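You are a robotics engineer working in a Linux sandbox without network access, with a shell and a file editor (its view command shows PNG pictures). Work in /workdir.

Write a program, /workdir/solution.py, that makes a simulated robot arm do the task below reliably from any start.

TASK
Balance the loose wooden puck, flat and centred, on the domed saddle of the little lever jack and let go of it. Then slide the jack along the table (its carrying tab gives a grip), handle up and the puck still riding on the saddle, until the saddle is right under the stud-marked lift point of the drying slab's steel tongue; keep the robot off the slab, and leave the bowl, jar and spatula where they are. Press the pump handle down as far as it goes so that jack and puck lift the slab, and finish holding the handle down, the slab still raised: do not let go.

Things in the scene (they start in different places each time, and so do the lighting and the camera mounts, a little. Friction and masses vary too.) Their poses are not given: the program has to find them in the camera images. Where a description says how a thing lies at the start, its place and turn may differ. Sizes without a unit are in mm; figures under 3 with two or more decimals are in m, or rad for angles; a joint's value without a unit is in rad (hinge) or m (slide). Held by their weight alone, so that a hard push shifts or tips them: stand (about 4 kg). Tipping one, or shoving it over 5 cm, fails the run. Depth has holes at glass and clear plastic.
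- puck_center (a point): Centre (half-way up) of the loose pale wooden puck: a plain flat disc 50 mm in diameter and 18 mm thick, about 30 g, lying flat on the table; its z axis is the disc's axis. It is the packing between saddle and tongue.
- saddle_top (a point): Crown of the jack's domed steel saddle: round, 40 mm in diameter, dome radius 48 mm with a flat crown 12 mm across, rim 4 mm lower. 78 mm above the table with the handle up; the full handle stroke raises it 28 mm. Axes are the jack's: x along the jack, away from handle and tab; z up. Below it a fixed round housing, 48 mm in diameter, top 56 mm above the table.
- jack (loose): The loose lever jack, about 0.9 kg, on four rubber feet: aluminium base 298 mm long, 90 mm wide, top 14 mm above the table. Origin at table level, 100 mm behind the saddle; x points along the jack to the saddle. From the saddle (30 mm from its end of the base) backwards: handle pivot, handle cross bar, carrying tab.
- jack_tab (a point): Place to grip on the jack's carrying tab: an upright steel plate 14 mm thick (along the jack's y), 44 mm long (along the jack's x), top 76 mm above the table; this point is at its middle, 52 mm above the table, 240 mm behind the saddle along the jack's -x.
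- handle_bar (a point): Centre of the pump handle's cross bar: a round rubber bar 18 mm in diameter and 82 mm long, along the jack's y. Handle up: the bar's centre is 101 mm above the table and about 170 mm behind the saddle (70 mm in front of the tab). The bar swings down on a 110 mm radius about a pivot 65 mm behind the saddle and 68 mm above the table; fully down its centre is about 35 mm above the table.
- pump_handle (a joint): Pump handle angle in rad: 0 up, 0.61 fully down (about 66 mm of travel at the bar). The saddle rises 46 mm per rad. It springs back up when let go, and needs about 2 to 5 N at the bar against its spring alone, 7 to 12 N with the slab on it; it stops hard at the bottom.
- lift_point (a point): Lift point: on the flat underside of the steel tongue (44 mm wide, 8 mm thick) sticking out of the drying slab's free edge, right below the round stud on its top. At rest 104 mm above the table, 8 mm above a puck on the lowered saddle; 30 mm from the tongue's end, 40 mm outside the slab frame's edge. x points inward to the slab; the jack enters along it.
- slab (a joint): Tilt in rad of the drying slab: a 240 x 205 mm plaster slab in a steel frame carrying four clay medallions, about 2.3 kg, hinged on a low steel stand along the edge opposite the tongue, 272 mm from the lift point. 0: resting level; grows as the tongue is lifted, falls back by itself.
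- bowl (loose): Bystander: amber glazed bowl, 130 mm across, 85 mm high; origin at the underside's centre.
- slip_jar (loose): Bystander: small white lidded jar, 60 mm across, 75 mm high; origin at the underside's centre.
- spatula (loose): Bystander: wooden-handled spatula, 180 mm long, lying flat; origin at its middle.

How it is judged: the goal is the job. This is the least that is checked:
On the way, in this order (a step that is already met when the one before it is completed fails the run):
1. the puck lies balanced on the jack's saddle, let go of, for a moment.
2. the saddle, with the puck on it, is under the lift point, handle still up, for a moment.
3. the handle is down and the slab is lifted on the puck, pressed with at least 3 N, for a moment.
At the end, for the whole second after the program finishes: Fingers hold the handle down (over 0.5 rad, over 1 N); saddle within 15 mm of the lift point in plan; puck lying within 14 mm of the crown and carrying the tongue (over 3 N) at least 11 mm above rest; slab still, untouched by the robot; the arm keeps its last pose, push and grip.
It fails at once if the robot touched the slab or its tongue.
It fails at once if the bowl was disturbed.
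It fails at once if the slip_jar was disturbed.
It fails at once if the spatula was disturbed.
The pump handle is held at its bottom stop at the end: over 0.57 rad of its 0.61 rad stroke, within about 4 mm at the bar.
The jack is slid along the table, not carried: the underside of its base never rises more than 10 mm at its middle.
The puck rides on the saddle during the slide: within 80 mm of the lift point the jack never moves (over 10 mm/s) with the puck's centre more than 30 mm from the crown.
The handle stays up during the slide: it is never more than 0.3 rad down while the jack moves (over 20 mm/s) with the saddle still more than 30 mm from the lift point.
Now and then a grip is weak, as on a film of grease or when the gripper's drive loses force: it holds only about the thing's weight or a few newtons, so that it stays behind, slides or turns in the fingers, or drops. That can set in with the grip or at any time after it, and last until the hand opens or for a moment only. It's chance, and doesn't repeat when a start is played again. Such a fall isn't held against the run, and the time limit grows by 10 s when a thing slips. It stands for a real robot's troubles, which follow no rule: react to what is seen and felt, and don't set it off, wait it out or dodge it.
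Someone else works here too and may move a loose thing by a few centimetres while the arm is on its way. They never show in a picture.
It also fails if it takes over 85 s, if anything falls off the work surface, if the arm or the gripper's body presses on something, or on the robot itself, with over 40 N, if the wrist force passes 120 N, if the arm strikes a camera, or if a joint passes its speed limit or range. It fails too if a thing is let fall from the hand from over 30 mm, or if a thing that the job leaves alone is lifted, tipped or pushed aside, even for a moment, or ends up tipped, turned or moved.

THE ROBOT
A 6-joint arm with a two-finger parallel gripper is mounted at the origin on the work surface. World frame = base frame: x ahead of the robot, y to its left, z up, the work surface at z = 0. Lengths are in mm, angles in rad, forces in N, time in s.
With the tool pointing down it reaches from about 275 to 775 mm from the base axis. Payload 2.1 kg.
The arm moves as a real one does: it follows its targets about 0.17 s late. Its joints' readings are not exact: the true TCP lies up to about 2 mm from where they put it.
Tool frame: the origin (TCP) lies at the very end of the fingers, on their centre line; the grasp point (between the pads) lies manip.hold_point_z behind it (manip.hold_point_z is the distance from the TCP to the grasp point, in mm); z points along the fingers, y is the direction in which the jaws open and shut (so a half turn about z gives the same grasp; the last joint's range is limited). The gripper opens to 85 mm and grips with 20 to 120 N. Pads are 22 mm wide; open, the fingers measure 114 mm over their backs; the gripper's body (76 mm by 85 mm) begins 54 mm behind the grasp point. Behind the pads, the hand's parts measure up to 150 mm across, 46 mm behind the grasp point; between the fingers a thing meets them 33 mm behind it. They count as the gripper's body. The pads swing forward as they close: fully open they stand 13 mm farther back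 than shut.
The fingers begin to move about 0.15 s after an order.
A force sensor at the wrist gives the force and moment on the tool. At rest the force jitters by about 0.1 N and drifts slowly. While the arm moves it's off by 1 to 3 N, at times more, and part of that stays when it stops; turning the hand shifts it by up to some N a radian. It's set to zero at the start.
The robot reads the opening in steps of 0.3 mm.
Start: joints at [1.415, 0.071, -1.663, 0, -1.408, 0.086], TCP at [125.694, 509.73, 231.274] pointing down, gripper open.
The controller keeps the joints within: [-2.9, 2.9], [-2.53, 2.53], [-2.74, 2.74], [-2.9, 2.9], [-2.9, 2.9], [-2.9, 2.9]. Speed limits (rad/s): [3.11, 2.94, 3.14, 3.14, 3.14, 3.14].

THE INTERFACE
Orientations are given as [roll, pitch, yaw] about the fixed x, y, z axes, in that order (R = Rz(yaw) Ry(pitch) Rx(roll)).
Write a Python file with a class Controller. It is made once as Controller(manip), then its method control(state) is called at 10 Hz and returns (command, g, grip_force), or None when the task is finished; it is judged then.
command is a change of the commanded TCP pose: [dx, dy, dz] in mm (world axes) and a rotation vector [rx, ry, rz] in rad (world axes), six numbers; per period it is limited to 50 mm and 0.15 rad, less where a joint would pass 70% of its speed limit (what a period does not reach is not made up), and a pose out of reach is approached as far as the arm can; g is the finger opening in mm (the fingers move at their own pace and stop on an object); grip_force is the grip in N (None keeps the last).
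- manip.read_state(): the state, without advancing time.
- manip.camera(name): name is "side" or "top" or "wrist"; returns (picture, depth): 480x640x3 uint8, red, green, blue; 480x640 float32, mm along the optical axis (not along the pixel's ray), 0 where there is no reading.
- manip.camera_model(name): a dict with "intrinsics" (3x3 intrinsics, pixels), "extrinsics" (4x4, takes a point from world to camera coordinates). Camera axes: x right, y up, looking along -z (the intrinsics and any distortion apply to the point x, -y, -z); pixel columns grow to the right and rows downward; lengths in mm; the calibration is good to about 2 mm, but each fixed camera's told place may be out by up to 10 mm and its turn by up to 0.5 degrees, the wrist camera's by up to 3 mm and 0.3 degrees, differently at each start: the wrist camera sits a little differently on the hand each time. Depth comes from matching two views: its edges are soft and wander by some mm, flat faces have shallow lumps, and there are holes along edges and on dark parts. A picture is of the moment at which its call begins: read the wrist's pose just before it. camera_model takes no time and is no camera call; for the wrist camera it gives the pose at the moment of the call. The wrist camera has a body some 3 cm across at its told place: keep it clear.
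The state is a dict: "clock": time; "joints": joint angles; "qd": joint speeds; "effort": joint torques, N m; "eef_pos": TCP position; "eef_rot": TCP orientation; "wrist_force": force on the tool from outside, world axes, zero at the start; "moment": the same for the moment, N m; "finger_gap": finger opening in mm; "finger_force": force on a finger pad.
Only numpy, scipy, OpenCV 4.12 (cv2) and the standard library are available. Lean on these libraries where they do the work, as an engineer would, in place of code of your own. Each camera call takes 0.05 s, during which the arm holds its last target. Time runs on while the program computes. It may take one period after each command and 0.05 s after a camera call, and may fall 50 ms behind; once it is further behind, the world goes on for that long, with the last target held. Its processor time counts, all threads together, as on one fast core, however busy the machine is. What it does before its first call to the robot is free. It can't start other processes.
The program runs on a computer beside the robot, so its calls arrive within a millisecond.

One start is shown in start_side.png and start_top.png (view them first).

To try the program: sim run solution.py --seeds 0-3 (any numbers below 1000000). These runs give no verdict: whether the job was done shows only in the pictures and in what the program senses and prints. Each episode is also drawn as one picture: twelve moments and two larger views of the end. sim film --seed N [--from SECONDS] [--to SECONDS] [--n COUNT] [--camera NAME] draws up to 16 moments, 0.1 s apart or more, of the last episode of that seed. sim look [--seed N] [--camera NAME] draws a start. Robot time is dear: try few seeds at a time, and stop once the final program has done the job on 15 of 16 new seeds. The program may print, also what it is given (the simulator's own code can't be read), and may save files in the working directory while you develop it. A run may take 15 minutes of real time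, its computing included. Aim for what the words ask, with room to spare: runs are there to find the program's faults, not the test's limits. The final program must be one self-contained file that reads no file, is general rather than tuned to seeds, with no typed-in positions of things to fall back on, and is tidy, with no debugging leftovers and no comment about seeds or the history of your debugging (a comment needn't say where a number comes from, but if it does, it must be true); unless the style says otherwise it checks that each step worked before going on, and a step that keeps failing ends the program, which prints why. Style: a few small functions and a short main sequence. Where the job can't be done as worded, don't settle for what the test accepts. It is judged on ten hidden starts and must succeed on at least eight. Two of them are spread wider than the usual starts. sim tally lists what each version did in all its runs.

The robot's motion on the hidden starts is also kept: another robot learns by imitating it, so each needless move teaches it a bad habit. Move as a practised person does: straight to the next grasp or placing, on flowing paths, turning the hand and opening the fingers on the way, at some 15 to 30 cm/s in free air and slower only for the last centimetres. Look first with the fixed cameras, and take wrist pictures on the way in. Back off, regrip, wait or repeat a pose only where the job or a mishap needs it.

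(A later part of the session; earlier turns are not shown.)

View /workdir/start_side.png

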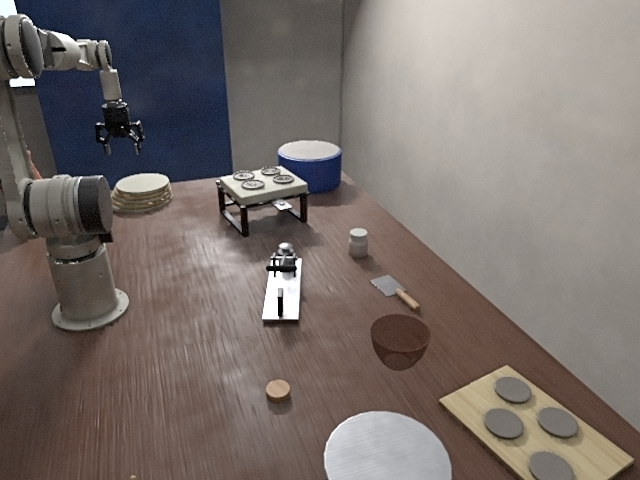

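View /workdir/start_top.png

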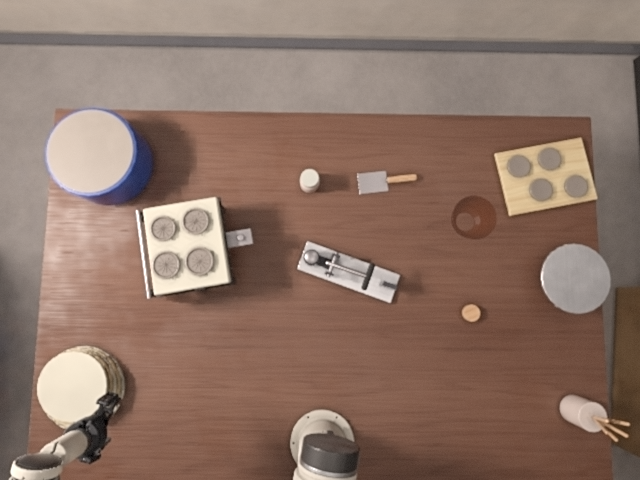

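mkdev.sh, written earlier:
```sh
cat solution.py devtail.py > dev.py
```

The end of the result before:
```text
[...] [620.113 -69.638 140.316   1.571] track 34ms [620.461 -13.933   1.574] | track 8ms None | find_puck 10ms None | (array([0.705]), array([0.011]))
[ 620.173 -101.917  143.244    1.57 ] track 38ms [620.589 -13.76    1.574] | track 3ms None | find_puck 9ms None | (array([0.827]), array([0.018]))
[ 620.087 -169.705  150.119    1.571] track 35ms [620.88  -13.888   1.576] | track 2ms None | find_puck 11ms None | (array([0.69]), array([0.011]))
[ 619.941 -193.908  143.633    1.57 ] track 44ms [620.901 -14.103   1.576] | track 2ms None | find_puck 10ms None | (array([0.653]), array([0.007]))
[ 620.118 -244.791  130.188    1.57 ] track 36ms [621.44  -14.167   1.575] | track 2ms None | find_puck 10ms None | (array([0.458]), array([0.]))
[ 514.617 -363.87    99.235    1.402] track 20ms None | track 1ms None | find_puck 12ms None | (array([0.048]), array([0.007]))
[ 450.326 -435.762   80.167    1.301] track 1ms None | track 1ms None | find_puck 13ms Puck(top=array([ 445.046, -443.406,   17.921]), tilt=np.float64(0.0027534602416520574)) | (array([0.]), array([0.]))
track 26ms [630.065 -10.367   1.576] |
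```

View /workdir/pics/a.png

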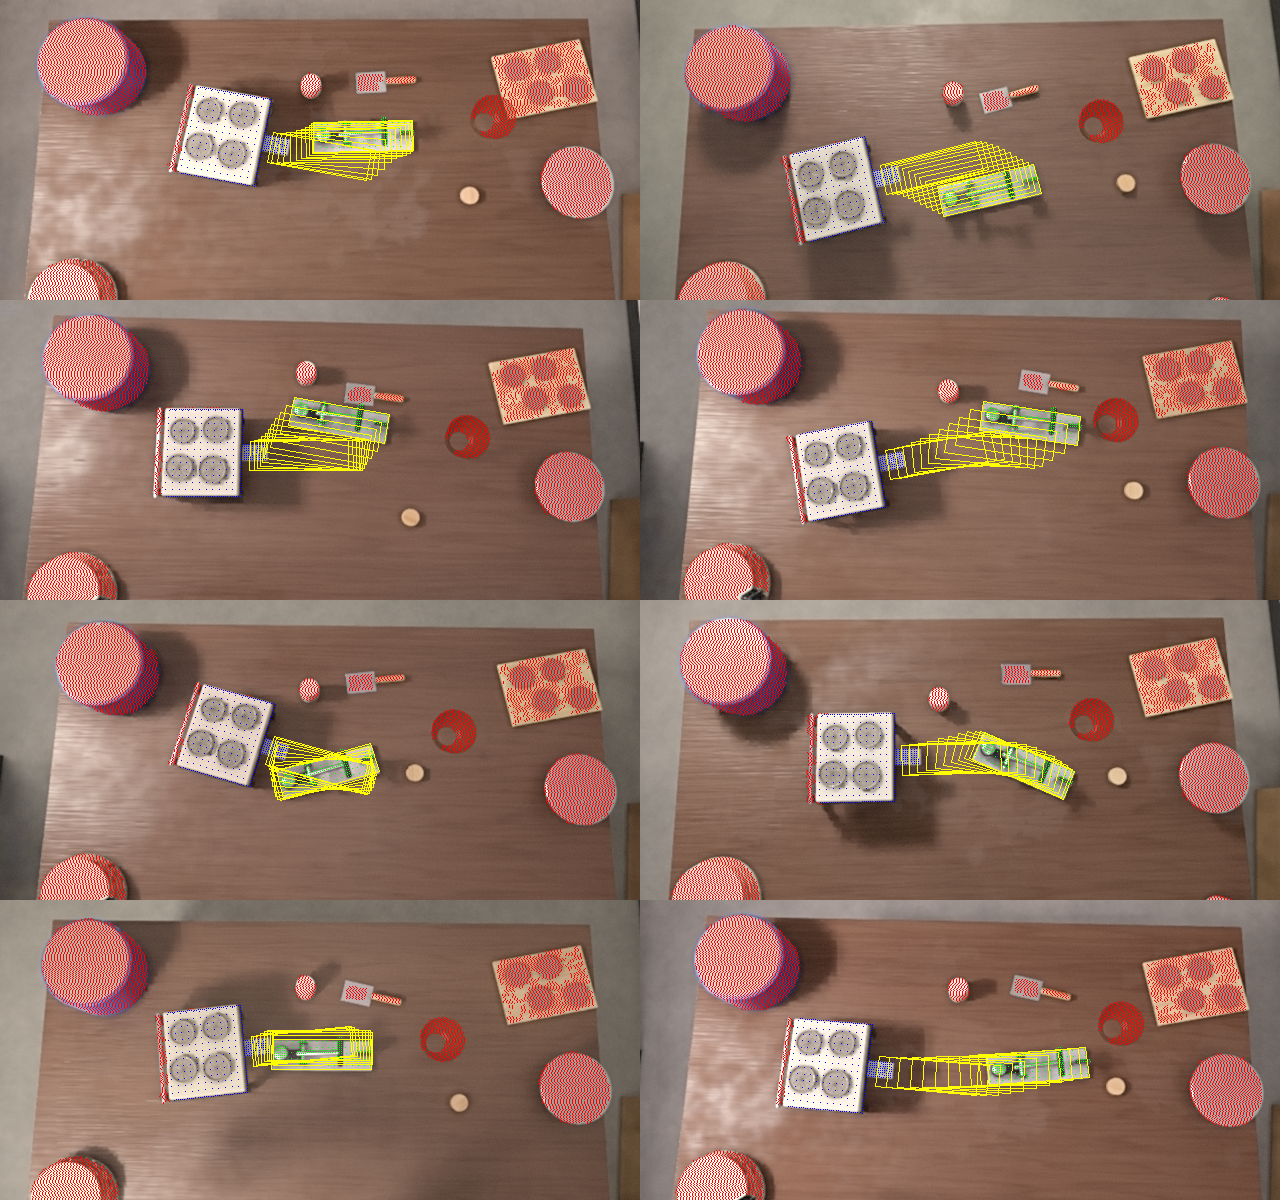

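```bash
cd /workdir; sh mkdev.sh; sim run dev.py --seeds 0; cat data/log14775.txt
```

```text
seed 0: stopped at 19.60 s: the program stopped with an error, or used up its computing time (19.6 s, 0.2 s of it while the program computed)
  peaks (forces smoothed over 0.04 s; joint_speed as a share of its limit): {'wrist_N': 22.92, 'joint_speed': 0.29}
  printed:
    Traceback (most recent call last):
      File "/workdir/dev.py", line 608, in control
        open(f'data/log{tag}.txt','w').write('\n'.join(s.lines)+'\n'); pickle.dump(P,open(f'data/run{tag}.pkl','wb'))
                                                                       ~~~~~~~~~~~^^^^^^^^^^^^^^^^^^^^^^^^^^^^^^^^^^^
    OSError: [Errno 27] File too large
    Holding the handle down, slab raised.
seed 0 drawn, picture: /workdir/pics/film_10_0.png
1 run
 0.00 pick_puck 313ms p[125.7 509.7 231.2] y1.33 F[0. 0. 0.] Mz0.00 g85.4/0 t:jack[629.7 -12. ] 1.581 t:slab[594.8 117.2] 1.383 t:puck[ 452.8 -438.6   16.8] t0.06
 0.23 pick_puck   4ms p[126.  509.2 231.5] y1.33 F[-0.6  1.1 -0.2] Mz-0.00 g85.4/0 
 0.33 pick_puck   4ms p[129.4 501.2 230.8] y1.33 F[-0.5  0.9  0.6] Mz0.00 g79.7/0 
 0.42 pick_puck   2ms p[136.2 487.  231. ] y1.33 F[-1.5  0.4  1.2] Mz-0.00 g68.3/0 
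 0.53 pick_puck   3ms p[145.2 468.4 231.6] y1.33 F[-0.4  0.8 -2.1] Mz0.01 g68.0/0 
 0.62 pick_puck   3ms p[155.7 446.1 232. ] y1.33 F[-1.5  0.9 -0.9] Mz0.00 g68.0/0 
 0.72 pick_puck   3ms p[166.5 422.  232.4] y1.33 F[-1.6 -1.4 -0.3] Mz-0.00 g68.0/0 
 0.82 pick_puck   5ms p[177.2 397.3 232.5] y1.33 F[-1.5 -0.4  0.3] Mz-0.00 g68.0/0 
 0.93 pick_puck   4ms p[187.5 372.3 232.5] y1.33 F[-0.3 -0.4 -1.6] Mz0.00 g68.0/0 
 1.02 pick_puck   2ms p[197.4 347.2 232.5] y1.33 F[ 2.3  1.4 -0.1] Mz-0.00 g68.0/0 
 1.12 pick_puck   2ms p[207.  322.  232.5] y1.33 F[-0.3  1.2 -0.2] Mz0.01 g68.0/0 
 1.23 pick_puck   4ms p[216.2 296.6 232.4] y1.33 F[ 0.5  0.4 -0.2] Mz-0.01 g68.0/0 
 1.32 pick_puck   2ms p[225.  271.1 232.4] y1.33 F[-1.5  0.5 -0.6] Mz-0.01 g68.0/0 
 1.43 pick_puck   4ms p[233.5 245.5 232.3] y1.33 F[ 0.1 -0.2 -2.1] Mz-0.00 g68.0/0 
 1.52 pick_puck   1ms p[241.9 219.9 232.3] y1.33 F[-1.1  1.2  0.5] Mz-0.00 g68.0/0 
 1.62 pick_puck   3ms p[250.3 194.2 232.3] y1.33 F[0.2 1.5 1.5] Mz-0.00 g68.0/0 
 1.73 pick_puck   2ms p[258.7 168.6 232.2] y1.33 F[ 0.6  1.5 -0.8] Mz0.00 g68.0/0 
 1.82 pick_puck   4ms p[267.  142.9 232.2] y1.33 F[-0.   0.6  0.2] Mz-0.00 g68.0/0 
 1.93 pick_puck   6ms p[275.3 117.3 232.2] y1.33 F[ 1.7  0.8 -0.1] Mz-0.01 g68.0/0 
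 2.02 pick_puck   5ms p[283.6  91.6 232.2] y1.33 F[ 0.9  0.7 -0.9] Mz-0.01 g68.0/0 
 2.12 pick_puck   3ms p[291.1  65.6 231.8] y1.33 F[-1.6  0.6  0.1] Mz-0.00 g68.0/0 
 2.23 pick_puck   4ms p[299.3  40.  231.9] y1.33 F[-1.3 -0.3  0.5] Mz0.00 g68.0/0 
 2.33 pick_puck   4ms p[307.5  14.3 231.9] y1.33 F[0.1 1.6 0.7] Mz0.01 g68.0/0 
 2.42 pick_puck   1ms p[315.7 -11.3 232. ] y1.33 F[-0.1  0.5 -1.2] Mz0.00 g68.0/0 
 2.52 pick_puck   1ms p[323.8 -37.  232. ] y1.33 F[-1.9 -0.3 -0.1] Mz-0.00 g68.0/0 
 2.62 pick_puck   4ms p[332.1 -62.6 231.8] y1.33 F[ 0.2 -0.4  0.1] Mz-0.00 g68.0/0 
 2.73 pick_puck   5ms p[340.5 -88.3 228.9] y1.33 F[ 0.8  1.4 -2. ] Mz0.01 g68.0/0 
 2.83 pick_puck   5ms p[ 348.6 -114.   223.6] y1.33 F[-0.5  1.1  0.4] Mz0.00 g68.0/0 
 2.92 pick_puck   3ms p[ 356.7 -139.6  217.6] y1.33 F[ 1.8 -0.1 -0.4] Mz-0.01 g68.0/0 
 3.02 pick_puck  62ms p[ 364.9 -165.3  211.3] y1.33 F[-0.4 -1.6  2.3] Mz0.00 g68.0/0 w:puck-
 3.17 pick_puck  61ms p[ 375.2 -199.6  201.9] y1.33 F[-1.1  0.6 -1.5] Mz0.00 g68.0/0 w:puck[ 445.3 -442.9   17.8] t0.02
 3.33 pick_puck  88ms p[ 387.4 -235.8  194.5] y1.33 F[ 1.2 -1.  -0.7] Mz0.00 g68.0/0 w:puck[ 444.8 -443.9   17.8] t0.01
 3.48 pick_puck  51ms p[ 398.4 -274.5  184.9] y1.33 F[-0.5  1.1 -1.2] Mz0.01 g68.0/0 w:puck[ 444.1 -443.8   17.8] t0.01
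 3.62 pick_puck  62ms p[ 409.1 -313.6  175.2] y1.33 F[-1.4 -0.  -2.5] Mz0.00 g68.0/0 w:puck[ 444.4 -443.7   17.8] t0.01
 3.77 pick_puck  44ms p[ 419.5 -352.4  165.1] y1.33 F[ 0.1 -0.7  0.6] Mz0.01 g68.0/0 w:puck[ 444.3 -443.4   17.8] t0.01
 3.92 pick_puck  47ms p[ 428.2 -386.1  154.6] y1.33 F[-0.9  0.7 -1. ] Mz-0.01 g68.0/0 w:puck[ 444.8 -443.3   17.9] t0.00
 4.08 pick_puck  59ms p[ 435.4 -412.6  144.7] y1.33 F[ 0.5 -0.7  1.7] Mz-0.01 g68.0/0 w:puck[ 445.1 -443.2   17.9] t0.00
 4.22 pick_puck  52ms p[ 440.8 -431.1  123.8] y1.33 F[ 0.2 -1.6  1.4] Mz-0.01 g68.0/0 w:puck[ 444.7 -443.4   18. ] t0.00
 4.38 pick_puck  92ms p[ 443.7 -440.9   91. ] y1.33 F[-1.7  1.5  0.1] Mz-0.00 g68.0/0 w:puck[ 445.4 -443.1   17.9] t0.00
 4.53 pick_puck  79ms p[ 444.4 -443.4   58.8] y1.33 F[ 0.3  1.4 -0.8] Mz-0.00 g68.0/0 w:puck[ 444.9 -443.1   17.9] t0.00
 4.67 pick_puck 123ms p[ 444.8 -443.7   32.9] y1.33 F[-0.3 -1.  -0.5] Mz0.00 g68.0/0 w:puck[ 445.2 -443.4   17.9] t0.00
 4.83 pick_puck  59ms p[ 444.6 -443.5   14.1] y1.33 F[-0.   0.2 -1.4] Mz-0.00 g68.0/0 w:puck[ 445.1 -443.4   17.9] t0.00
 4.97 pick_puck  87ms p[ 444.9 -443.6    4.8] y1.33 F[-0.2 -0.3 -0.8] Mz-0.00 g68.0/0 w:puck[ 445.2 -443.1   17.9] t0.00
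 5.12 pick_puck  83ms p[ 445.3 -443.6    3. ] y1.33 F[-0.8 -0.1 -0.3] Mz0.01 g68.0/0 w:puck[ 445.  -443.    17.9] t0.00
 5.28 pick_puck   0ms p[ 445.4 -443.4    2.8] y1.33 F[-0.4 -0.2  0.1] Mz-0.00 g68.0/0 
 5.38 pick_puck   0ms p[ 445.4 -443.3    2.6] y1.33 F[-0.3  0.2 -0.1] Mz-0.00 g62.3/0 
 5.47 pick_puck   0ms p[ 445.4 -443.3    2.6] y1.33 F[-2.4  1.8 12. ] Mz-0.00 g48.2/40 
 5.58 seat_puck  57ms p[ 445.5 -443.3    2.7] y1.33 F[-2.6  2.5 12.7] Mz-0.00 g48.2/39 w:puck[ 446.8 -443.7   17.9] t0.00 w:jack-
 5.72 seat_puck  56ms p[ 445.3 -443.2    2.9] y1.33 F[ 0.3 -0.4 -1.1] Mz0.01 g48.2/41 w:puck[ 446.6 -443.8   18. ] t0.00 w:jack-
 5.88 seat_puck  58ms p[ 444.  -442.1   13.8] y1.33 F[ 0.5 -0.9 -1. ] Mz-0.00 g48.2/41 w:puck[ 445.3 -442.4   29. ] t0.01 w:jack-
 6.03 seat_puck  49ms p[ 445.6 -442.5   42.7] y1.33 F[-0.2 -0.3  0.7] Mz0.00 g48.2/41 w:puck[ 446.8 -442.9   57.9] t0.00 w:jack-
 6.17 seat_puck  77ms p[ 451.4 -431.9   72.3] y1.33 F[-1.4 -1.8  1.8] Mz-0.01 g48.2/41 w:puck[ 452.5 -432.1   87.6] t0.00 w:jack-
 6.33 seat_puck  76ms p[ 462.4 -406.5   96.1] y1.35 F[-2.  -2.1  1.8] Mz0.00 g48.2/41 w:puck[ 463.8 -406.8  111.4] t0.01 w:jack-
 6.47 seat_puck  60ms p[ 477.4 -372.   114.1] y1.37 F[-1.5 -0.5  0.3] Mz-0.00 g48.2/41 w:puck[ 478.4 -372.2  129.5] t0.01 w:jack-
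 6.62 seat_puck 125ms p[ 493.1 -335.2  126.1] y1.39 F[-1.2 -0.5  0.4] Mz-0.00 g48.2/41 w:puck[ 494.4 -335.5  141.5] t0.01 w:jack-
 6.78 seat_puck 110ms p[ 508.6 -298.3  130.9] y1.41 F[-1.  -1.  -0.6] Mz-0.00 g48.2/41 w:puck[ 509.8 -298.6  146.3] t0.01 w:jack-
 6.92 seat_puck 184ms p[ 523.9 -261.4  131.7] y1.44 F[-2.2  0.1  1.2] Mz-0.00 g48.2/41 w:puck[ 525.1 -261.4  147.1] t0.00 w:jack[621.4 -14.5] 1.577
 7.08 seat_puck  77ms p[ 539.3 -224.5  131.7] y1.46 F[-0.5 -0.4  0.8] Mz0.00 g48.2/41 w:puck[ 540.5 -224.7  147.1] t0.00 w:jack[621.4 -14.5] 1.575
 7.22 seat_puck 128ms p[ 553.7 -187.2  131.7] y1.48 F[-0.4  0.1 -0.6] Mz0.01 g48.2/41 w:puck[ 554.9 -187.3  147.1] t0.01 w:jack[621.2 -14.3] 1.574
 7.38 seat_puck 128ms p[ 568.3 -150.   132. ] y1.50 F[ 0.4  0.1 -0.6] Mz0.01 g48.2/41 w:puck[ 569.3 -150.2  147.2] t0.00 w:jack[621.  -13.8] 1.574
 7.53 seat_puck 122ms p[ 581.7 -115.   131.9] y1.52 F[-0.1  0.9 -0.7] Mz0.01 g48.2/41 w:puck[ 583.1 -115.   147.1] t0.00 w:jack[620.8 -13.9] 1.572
 7.67 seat_puck 118ms p[593.3 -84.5 131.8] y1.54 F[-1.9  0.1 -0.8] Mz-0.00 g48.2/41 w:puck[594.2 -84.3 146.9] t0.00 w:jack[620.5 -13.8] 1.573
 7.83 seat_puck 114ms p[602.7 -59.3 131.6] y1.55 F[-0.   0.9 -1.1] Mz0.00 g48.2/41 w:puck[604.  -59.1 146.8] t0.00 w:jack[620.2 -13.9] 1.573
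 7.97 seat_puck 108ms p[610.  -39.8 130.7] y1.56 F[-1.2 -0.2 -0.7] Mz-0.00 g48.2/41 w:puck[611.3 -39.4 145.9] t0.00 w:jack[620.1 -14.1] 1.575
 8.12 seat_puck 110ms p[615.  -25.6 129.4] y1.57 F[-1.3  0.4  0.9] Mz-0.00 g48.2/41 w:puck[616.1 -25.6 144.7] t0.00 w:jack[620.  -14.4] 1.572
 8.28 seat_puck  67ms p[618.5 -17.1 117.7] y1.57 F[-0.   0.5  0.1] Mz0.01 g48.2/41 w:puck[619.9 -16.8 133. ] t0.00 w:jack-
 8.43 seat_puck  84ms p[618.4 -15.1 100.2] y1.57 F[-0.7 -0.3  0.1] Mz0.00 g48.2/41 w:puck[620.1 -14.9 115.4] t0.00 w:jack-
 8.57 seat_puck  71ms p[618.2 -15.1  87.7] y1.57 F[-0.4 -0.2 -1.4] Mz-0.01 g48.2/41 w:puck[619.9 -14.7 103. ] t0.00 w:jack-
 8.72 seat_puck  74ms p[618.3 -14.9  82.3] y1.57 F[ 0.1  0.2 -0.2] Mz-0.00 g48.2/41 w:puck[619.8 -15.1  97.5] t0.00 w:jack-
 8.88 seat_puck 113ms p[618.5 -14.8  81.4] y1.57 F[-0.4 -0.  -0.7] Mz-0.00 g48.2/41 w:puck[620.1 -14.7  96.7] t0.00 w:jack-
 9.03 seat_puck   0ms p[618.6 -14.4  81.1] y1.57 F[-0.5 -0.1 -0.1] Mz-0.00 g48.2/41 
 9.12 seat_puck   0ms p[618.5 -14.3  80.9] y1.57 F[-0.6  0.1  0.4] Mz0.00 g54.3/0 
 9.22 grip_tab   86ms p[618.5 -14.2  80.9] y1.57 F[-0.6 -0.2 -0.2] Mz-0.00 g62.0/0 w:jack-
 9.38 grip_tab   83ms p[618.2 -14.2  81. ] y1.57 F[-0.2  0.  -0.7] Mz0.01 g62.0/0 w:jack-
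 9.53 grip_tab   48ms p[617.9 -14.3  92.5] y1.57 F[-0.2  0.4 -1.1] Mz0.01 g62.0/0 w:jack-
 9.68 grip_tab   66ms p[619.2 -14.7 111.2] y1.57 F[ 0.5 -0.1  1.3] Mz0.01 g62.0/0 w:jack[619.9 -14.1] 1.578 w:puck[620.  -14.2  96. ] t0.00
 9.82 grip_tab   90ms p[619.4 -27.3 122.7] y1.57 F[0.5 1.6 0.1] Mz0.00 g62.0/0 w:jack[620.  -13.9] 1.576 w:puck[619.6 -14.1  96. ] t0.00
 9.97 grip_tab   83ms p[619.6 -56.  125.5] y1.57 F[-2.8  2.1 -0.6] Mz-0.00 g48.9/0 w:jack[619.9 -13.7] 1.578 w:puck[620.1 -14.   96. ] t0.00
10.12 grip_tab   59ms p[619.9 -94.3 125.6] y1.57 F[ 0.1  1.8 -1.7] Mz-0.00 g39.9/0 w:jack[619.9 -13.8] 1.579 w:puck[620.4 -14.   95.9] t0.00
10.28 grip_tab   67ms p[ 620.3 -134.6  125.6] y1.57 F[-2.2 -0.4 -0.1] Mz0.01 g39.9/0 w:jack[620.5 -13.9] 1.576 w:puck-
10.43 grip_tab   60ms p[ 620.8 -174.1  125.5] y1.57 F[0.1 0.4 0.1] Mz0.00 g39.9/0 w:jack[620.8 -13.8] 1.576 w:puck-
10.57 grip_tab   55ms p[ 620.9 -207.3  125.3] y1.57 F[-0.6 -0.7  0.8] Mz-0.00 g39.9/0 w:jack[621.2 -14. ] 1.575 w:puck-
10.72 grip_tab   53ms p[ 621.7 -231.9  124.4] y1.57 F[ 0.4 -0.7  1.3] Mz-0.01 g39.9/0 w:jack[621.4 -14.1] 1.575 w:puck-
10.88 grip_tab   57ms p[ 622.1 -248.3  111.4] y1.57 F[-1.1 -1.   0.7] Mz-0.00 g39.9/0 w:jack[621.6 -14.2] 1.575 w:puck-
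11.03 grip_tab   58ms p[ 622.6 -255.9   86.8] y1.58 F[-0.1 -1.3  0.9] Mz-0.00 g39.9/0 w:jack[621.6 -14.1] 1.576 w:puck-
11.18 grip_tab   63ms p[ 622.3 -257.2   62.8] y1.58 F[-2.2  0.6 -1. ] Mz0.00 g39.9/0 w:jack[621.3 -13.8] 1.578 w:puck-
11.32 grip_tab   64ms p[ 622.7 -257.4   46.9] y1.58 F[-1.7 -0.4 -0.6] Mz0.00 g39.9/0 w:jack[621.2 -13.7] 1.579 w:puck-
11.47 grip_tab   73ms p[ 623.1 -257.6   40. ] y1.58 F[-0.2  0.  -1.5] Mz-0.01 g39.9/0 w:jack[621.1 -13.8] 1.579 w:puck-
11.62 grip_tab   78ms p[ 623.5 -257.7   38.9] y1.58 F[-0.6  0.2  0.3] Mz-0.00 g39.9/0 w:jack[621.2 -13.7] 1.579 w:puck-
11.78 grip_tab    0ms p[ 623.5 -257.8   38.7] y1.58 F[-0.2  0.2  0.2] Mz0.01 g39.9/0 
11.88 grip_tab    0ms p[ 623.4 -257.8   38.4] y1.58 F[-0.4 -0.  -0.3] Mz-0.00 g34.2/0 
11.97 grip_tab    0ms p[ 623.3 -257.8   38.2] y1.58 F[-0.  -0.1 -0.4] Mz-0.00 g19.1/0 
12.07 grip_tab    0ms p[ 623.2 -257.8   38.4] y1.58 F[-2.8  2.1 11.8] Mz0.04 g13.1/98 
12.18 slide_jac 343ms p[ 623.2 -257.8   38.4] y1.58 F[-2.9  1.6 12.3] Mz0.04 g13.1/98 t:jack[629.2 -11.1] 1.590 t:slab[592.9 117.3] 1.376 t:jack[627.7 -11.2] 1.604 t:puck[628.  -10.1  94.9] t0.07
12.45 slide_jac  75ms p[ 623.2 -257.8   38.4] y1.58 F[-0.8  0.6  8.1] Mz0.04 g13.1/98 t:jack[628.  -11.2] 1.604 t:puck[630.   -9.9  93.6] t0.04
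12.60 slide_jac  72ms p[ 622.7 -257.7   38.5] y1.58 F[ 6.8 -5.8  4.6] Mz-0.02 g13.1/97 t:jack[628.5 -10.5] 1.602 t:puck[629.2  -9.9  94.1] t0.04
12.75 slide_jac 109ms p[ 618.7 -253.9   38.5] y1.58 F[ 4.5 -9.5  6.1] Mz-0.42 g13.1/98 t:jack[626.5  -7.9] 1.586 t:puck[627.1  -7.9  94. ] t0.05
12.90 slide_jac  78ms p[ 613.8 -246.2   38.5] y1.58 F[ 4.2 -9.3  4.6] Mz-0.37 g13.1/98 t:jack[622.4  -0.5] 1.564 t:puck[620.1  -0.6  94.1] t0.05
13.05 slide_jac  76ms p[ 608.5 -235.8   38.4] y1.58 F[ 3.8 -9.7  4.7] Mz-0.28 g13.1/97 t:jack[617.8  11.8] 1.570 t:puck[617.1  12.2  94.5] t0.08
13.20 slide_jac  74ms p[ 603.4 -224.    38.4] y1.58 F[ 3.  -9.2  5.1] Mz-0.21 g13.1/97 t:jack[612.4  22.1] 1.565 t:puck[612.   21.4  94.5] t0.09
13.35 slide_jac  71ms p[ 598.1 -212.    38.4] y1.58 F[ 4.1 -9.6  5.5] Mz-0.13 g13.1/98 t:jack[605.8  34.4] 1.581 t:puck[607.   36.3  95. ] t0.09
13.50 slide_jac 135ms p[ 591.3 -200.8   38.4] y1.56 F[ 3.2 -8.2  4.4] Mz-0.07 g13.1/97 t:jack[601.6  45. ] 1.580 t:puck[600.9  45.2  96. ] t0.04
13.65 slide_jac 104ms p[ 583.1 -190.8   38.4] y1.54 F[ 3.  -8.5  3.8] Mz0.00 g13.1/97 t:jack[598.7  54.3] 1.563 t:puck[597.4  54.9  94.1] t0.06
13.80 slide_jac 107ms p[ 574.1 -181.6   38.4] y1.51 F[ 3.  -9.4  5.5] Mz0.04 g13.1/97 t:jack[597.8  63.9] 1.522 t:puck[597.7  64.   94.5] t0.10
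13.95 slide_jac  69ms p[ 564.8 -172.6   38.5] y1.48 F[ 1.9 -8.3  5. ] Mz0.04 g13.1/97 t:jack[596.6  71. ] 1.493 t:puck-
14.10 slide_jac  67ms p[ 555.4 -163.4   38.5] y1.45 F[ 2.9 -7.4  5.6] Mz0.04 g13.1/97 t:jack[594.   80.8] 1.459 t:puck-
14.25 slide_jac 107ms p[ 546.4 -153.7   38.5] y1.42 F[ 3.1 -8.1  3.3] Mz0.02 g13.1/97 t:jack[593.6  89.3] 1.438 t:puck-
14.40 slide_jac  99ms p[ 539.2 -143.9   38.5] y1.39 F[ 2.6 -9.2  2.7] Mz0.02 g13.1/97 t:jack[592.2  98.6] 1.408 t:puck-
14.55 slide_jac  77ms p[ 535.1 -134.6   38.5] y1.37 F[ 1.1 -7.9  2.3] Mz0.01 g13.1/98 t:jack[593.9 108.3] 1.368 t:puck-
14.70 slide_jac  64ms p[ 534.2 -128.6   38.4] y1.37 F[-0.8 -9.6  5.7] Mz-0.02 g13.1/98 t:jack[592.7 114. ] 1.390 t:puck-
14.85 slide_jac  70ms p[ 534.1 -126.9   38.4] y1.37 F[ -0.4 -10.9   6. ] Mz-0.00 g13.1/98 t:jack[593.4 116.1] 1.382 t:puck-
15.00 slide_jac   0ms p[ 534.1 -126.9   38.4] y1.37 F[ -0.3 -10.8   6.1] Mz0.05 g13.1/98 
15.10 slide_jac   0ms p[ 533.9 -126.    38.1] y1.36 F[-0.2  0.9  0.4] Mz0.00 g18.8/0 
15.20 press_han 200ms p[ 533.8 -125.1   37.8] y1.37 F[-0.5 -0.3 -0.1] Mz-0.01 g27.8/0 w:jack[583.7 112.4] 1.374
15.40 press_han  56ms p[ 533.5 -124.5   38.2] y1.37 F[ 0.1 -0.3 -0.4] Mz0.00 g28.1/0 w:jack[583.9 112.4] 1.373
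15.55 press_han  69ms p[ 532.8 -124.4   50.6] y1.37 F[-0.3 -1.2 -2. ] Mz0.00 g28.1/0 w:jack[583.7 112.3] 1.374
15.70 press_han  64ms p[ 534.4 -124.5   78. ] y1.37 F[0.3 0.2 0.3] Mz0.00 g28.1/0 w:jack[584.9 111.9] 1.367
15.85 press_han  59ms p[ 535.  -123.8  102.1] y1.36 F[ 0.  -0.6 -0. ] Mz-0.00 g28.1/0 w:jack[584.6 112. ] 1.369
16.00 press_han  55ms p[ 537.7 -111.4  117.3] y1.36 F[-0.6 -0.8  1.3] Mz0.00 g28.1/0 w:jack[584.6 112.2] 1.368
16.15 press_han  53ms p[542.9 -87.7 123.3] y1.37 F[ 0.7  0.2 -1.2] Mz0.00 g28.1/0 w:jack[584.7 112.1] 1.366
16.30 press_han  59ms p[547.3 -67.7 125. ] y1.37 F[ 0.1 -0.6 -0.4] Mz0.00 g28.1/0 w:jack[584.2 112.2] 1.370
16.45 press_han  56ms p[549.6 -56.3 124.3] y1.37 F[-1.   0.   0.2] Mz-0.00 g28.1/0 w:jack[584.2 112.3] 1.368
16.60 press_han  54ms p[550.5 -53.7 117.3] y1.37 F[-0.5 -0.1 -0.2] Mz-0.01 g28.1/0 w:jack[584.3 112.2] 1.367
16.75 press_han  55ms p[550.1 -53.5 114.2] y1.37 F[-0.6  0.5 -0.1] Mz-0.00 g28.1/0 w:jack[584.3 112.3] 1.368
16.90 press_han   0ms p[550.5 -53.3 113.6] y1.37 F[0.5 0.4 0.5] Mz0.00 g28.1/0 
17.00 press_han   1ms p[550.7 -54.5 107.9] y1.37 F[-0.1 -1.6  3.9] Mz0.00 g28.1/2 
17.10 press_han   0ms p[550.  -57.2  99.1] y1.37 F[ 2.  -4.1  5.1] Mz0.01 g28.1/2 
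17.20 press_han   0ms p[549.5 -58.9  90.6] y1.37 F[ 1.5 -5.1  3.7] Mz0.02 g28.1/2 
17.30 press_han   0ms p[549.3 -59.9  83. ] y1.37 F[-2.5 -8.7 10.1] Mz0.00 g28.1/5 
17.40 press_han   0ms p[549.3 -60.3  75.1] y1.37 F[-2.4 -8.1  9.4] Mz0.03 g28.1/5 
17.50 press_han   0ms p[549.3 -60.2  67.1] y1.37 F[-1.9 -9.   9. ] Mz0.00 g28.1/5 
17.60 press_han   1ms p[549.5 -58.9  59.9] y1.37 F[-1.2 -6.4  7.5] Mz-0.04 g28.1/5 
17.70 press_han   0ms p[549.6 -57.7  54.1] y1.37 F[-2.  -8.4  8.5] Mz-0.01 g28.1/4 
17.80 press_han   0ms p[549.7 -57.2  50. ] y1.37 F[-0.4 -6.1  9. ] Mz-0.01 g28.1/4 
17.90 press_han   0ms p[549.8 -56.9  48. ] y1.37 F[-0.5 -5.3  8.3] Mz-0.01 g28.1/4 
18.00 press_han   0ms p[549.8 -56.8  47.2] y1.37 F[-1.  -5.5  8.6] Mz-0.00 g28.1/4 
18.10 press_han   0ms p[549.8 -56.7  46.7] y1.37 F[-1.  -6.3  8.5] Mz-0.00 g28.1/4 
18.20 press_han   0ms p[549.9 -56.6  46.2] y1.37 F[-1.2 -6.5  8.1] Mz-0.00 g28.1/4 
18.30 press_han   0ms p[549.9 -56.4  45.7] y1.37 F[-0.6 -6.9  8.4] Mz0.00 g28.1/4 
18.40 press_han   0ms p[549.9 -56.3  45.3] y1.37 F[-0.9 -7.1  8.3] Mz-0.00 g28.1/4 
18.50 press_han   0ms p[549.9 -56.2  44.8] y1.37 F[-1.3 -7.8  8.4] Mz0.01 g28.1/4 
18.60 press_han   0ms p[550.  -56.1  44.3] y1.37 F[-1.5 -7.6  8.5] Mz0.00 g28.1/4 
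18.70 press_han   0ms p[550.  -56.   43.8] y1.37 F[-0.9 -8.   8.1] Mz-0.01 g28.1/4 
18.80 press_han   0ms p[550.  -55.9  43.4] y1.37 F[-1.3 -7.9  7.8] Mz-0.00 g28.1/4 
18.90 press_han   0ms p[550.  -55.8  42.9] y1.37 F[-1.1 -8.6  7.8] Mz-0.00 g28.1/4 
19.00 press_han   0ms p[550.1 -55.7  42.5] y1.37 F[ -2.  -10.3  11.1] Mz0.00 g28.1/6 
19.10 press_han   0ms p[550.1 -55.7  42.3] y1.37 F[ -2.6 -10.5  13.7] Mz0.01 g28.1/7 
19.20 press_han   0ms p[550.1 -55.6  42.1] y1.37 F[ -3.6 -10.7  16.1] Mz0.00 g28.1/8 
19.30 press_han   0ms p[550.2 -55.6  42. ] y1.37 F[ -4.5 -10.8  17.6] Mz0.01 g28.1/9 
19.40 -          32ms p[550.2 -55.6  41.9] y1.37 F[ -4.9 -11.2  18.4] Mz0.02 g28.1/9
```

View /workdir/pics/film_10_0.png

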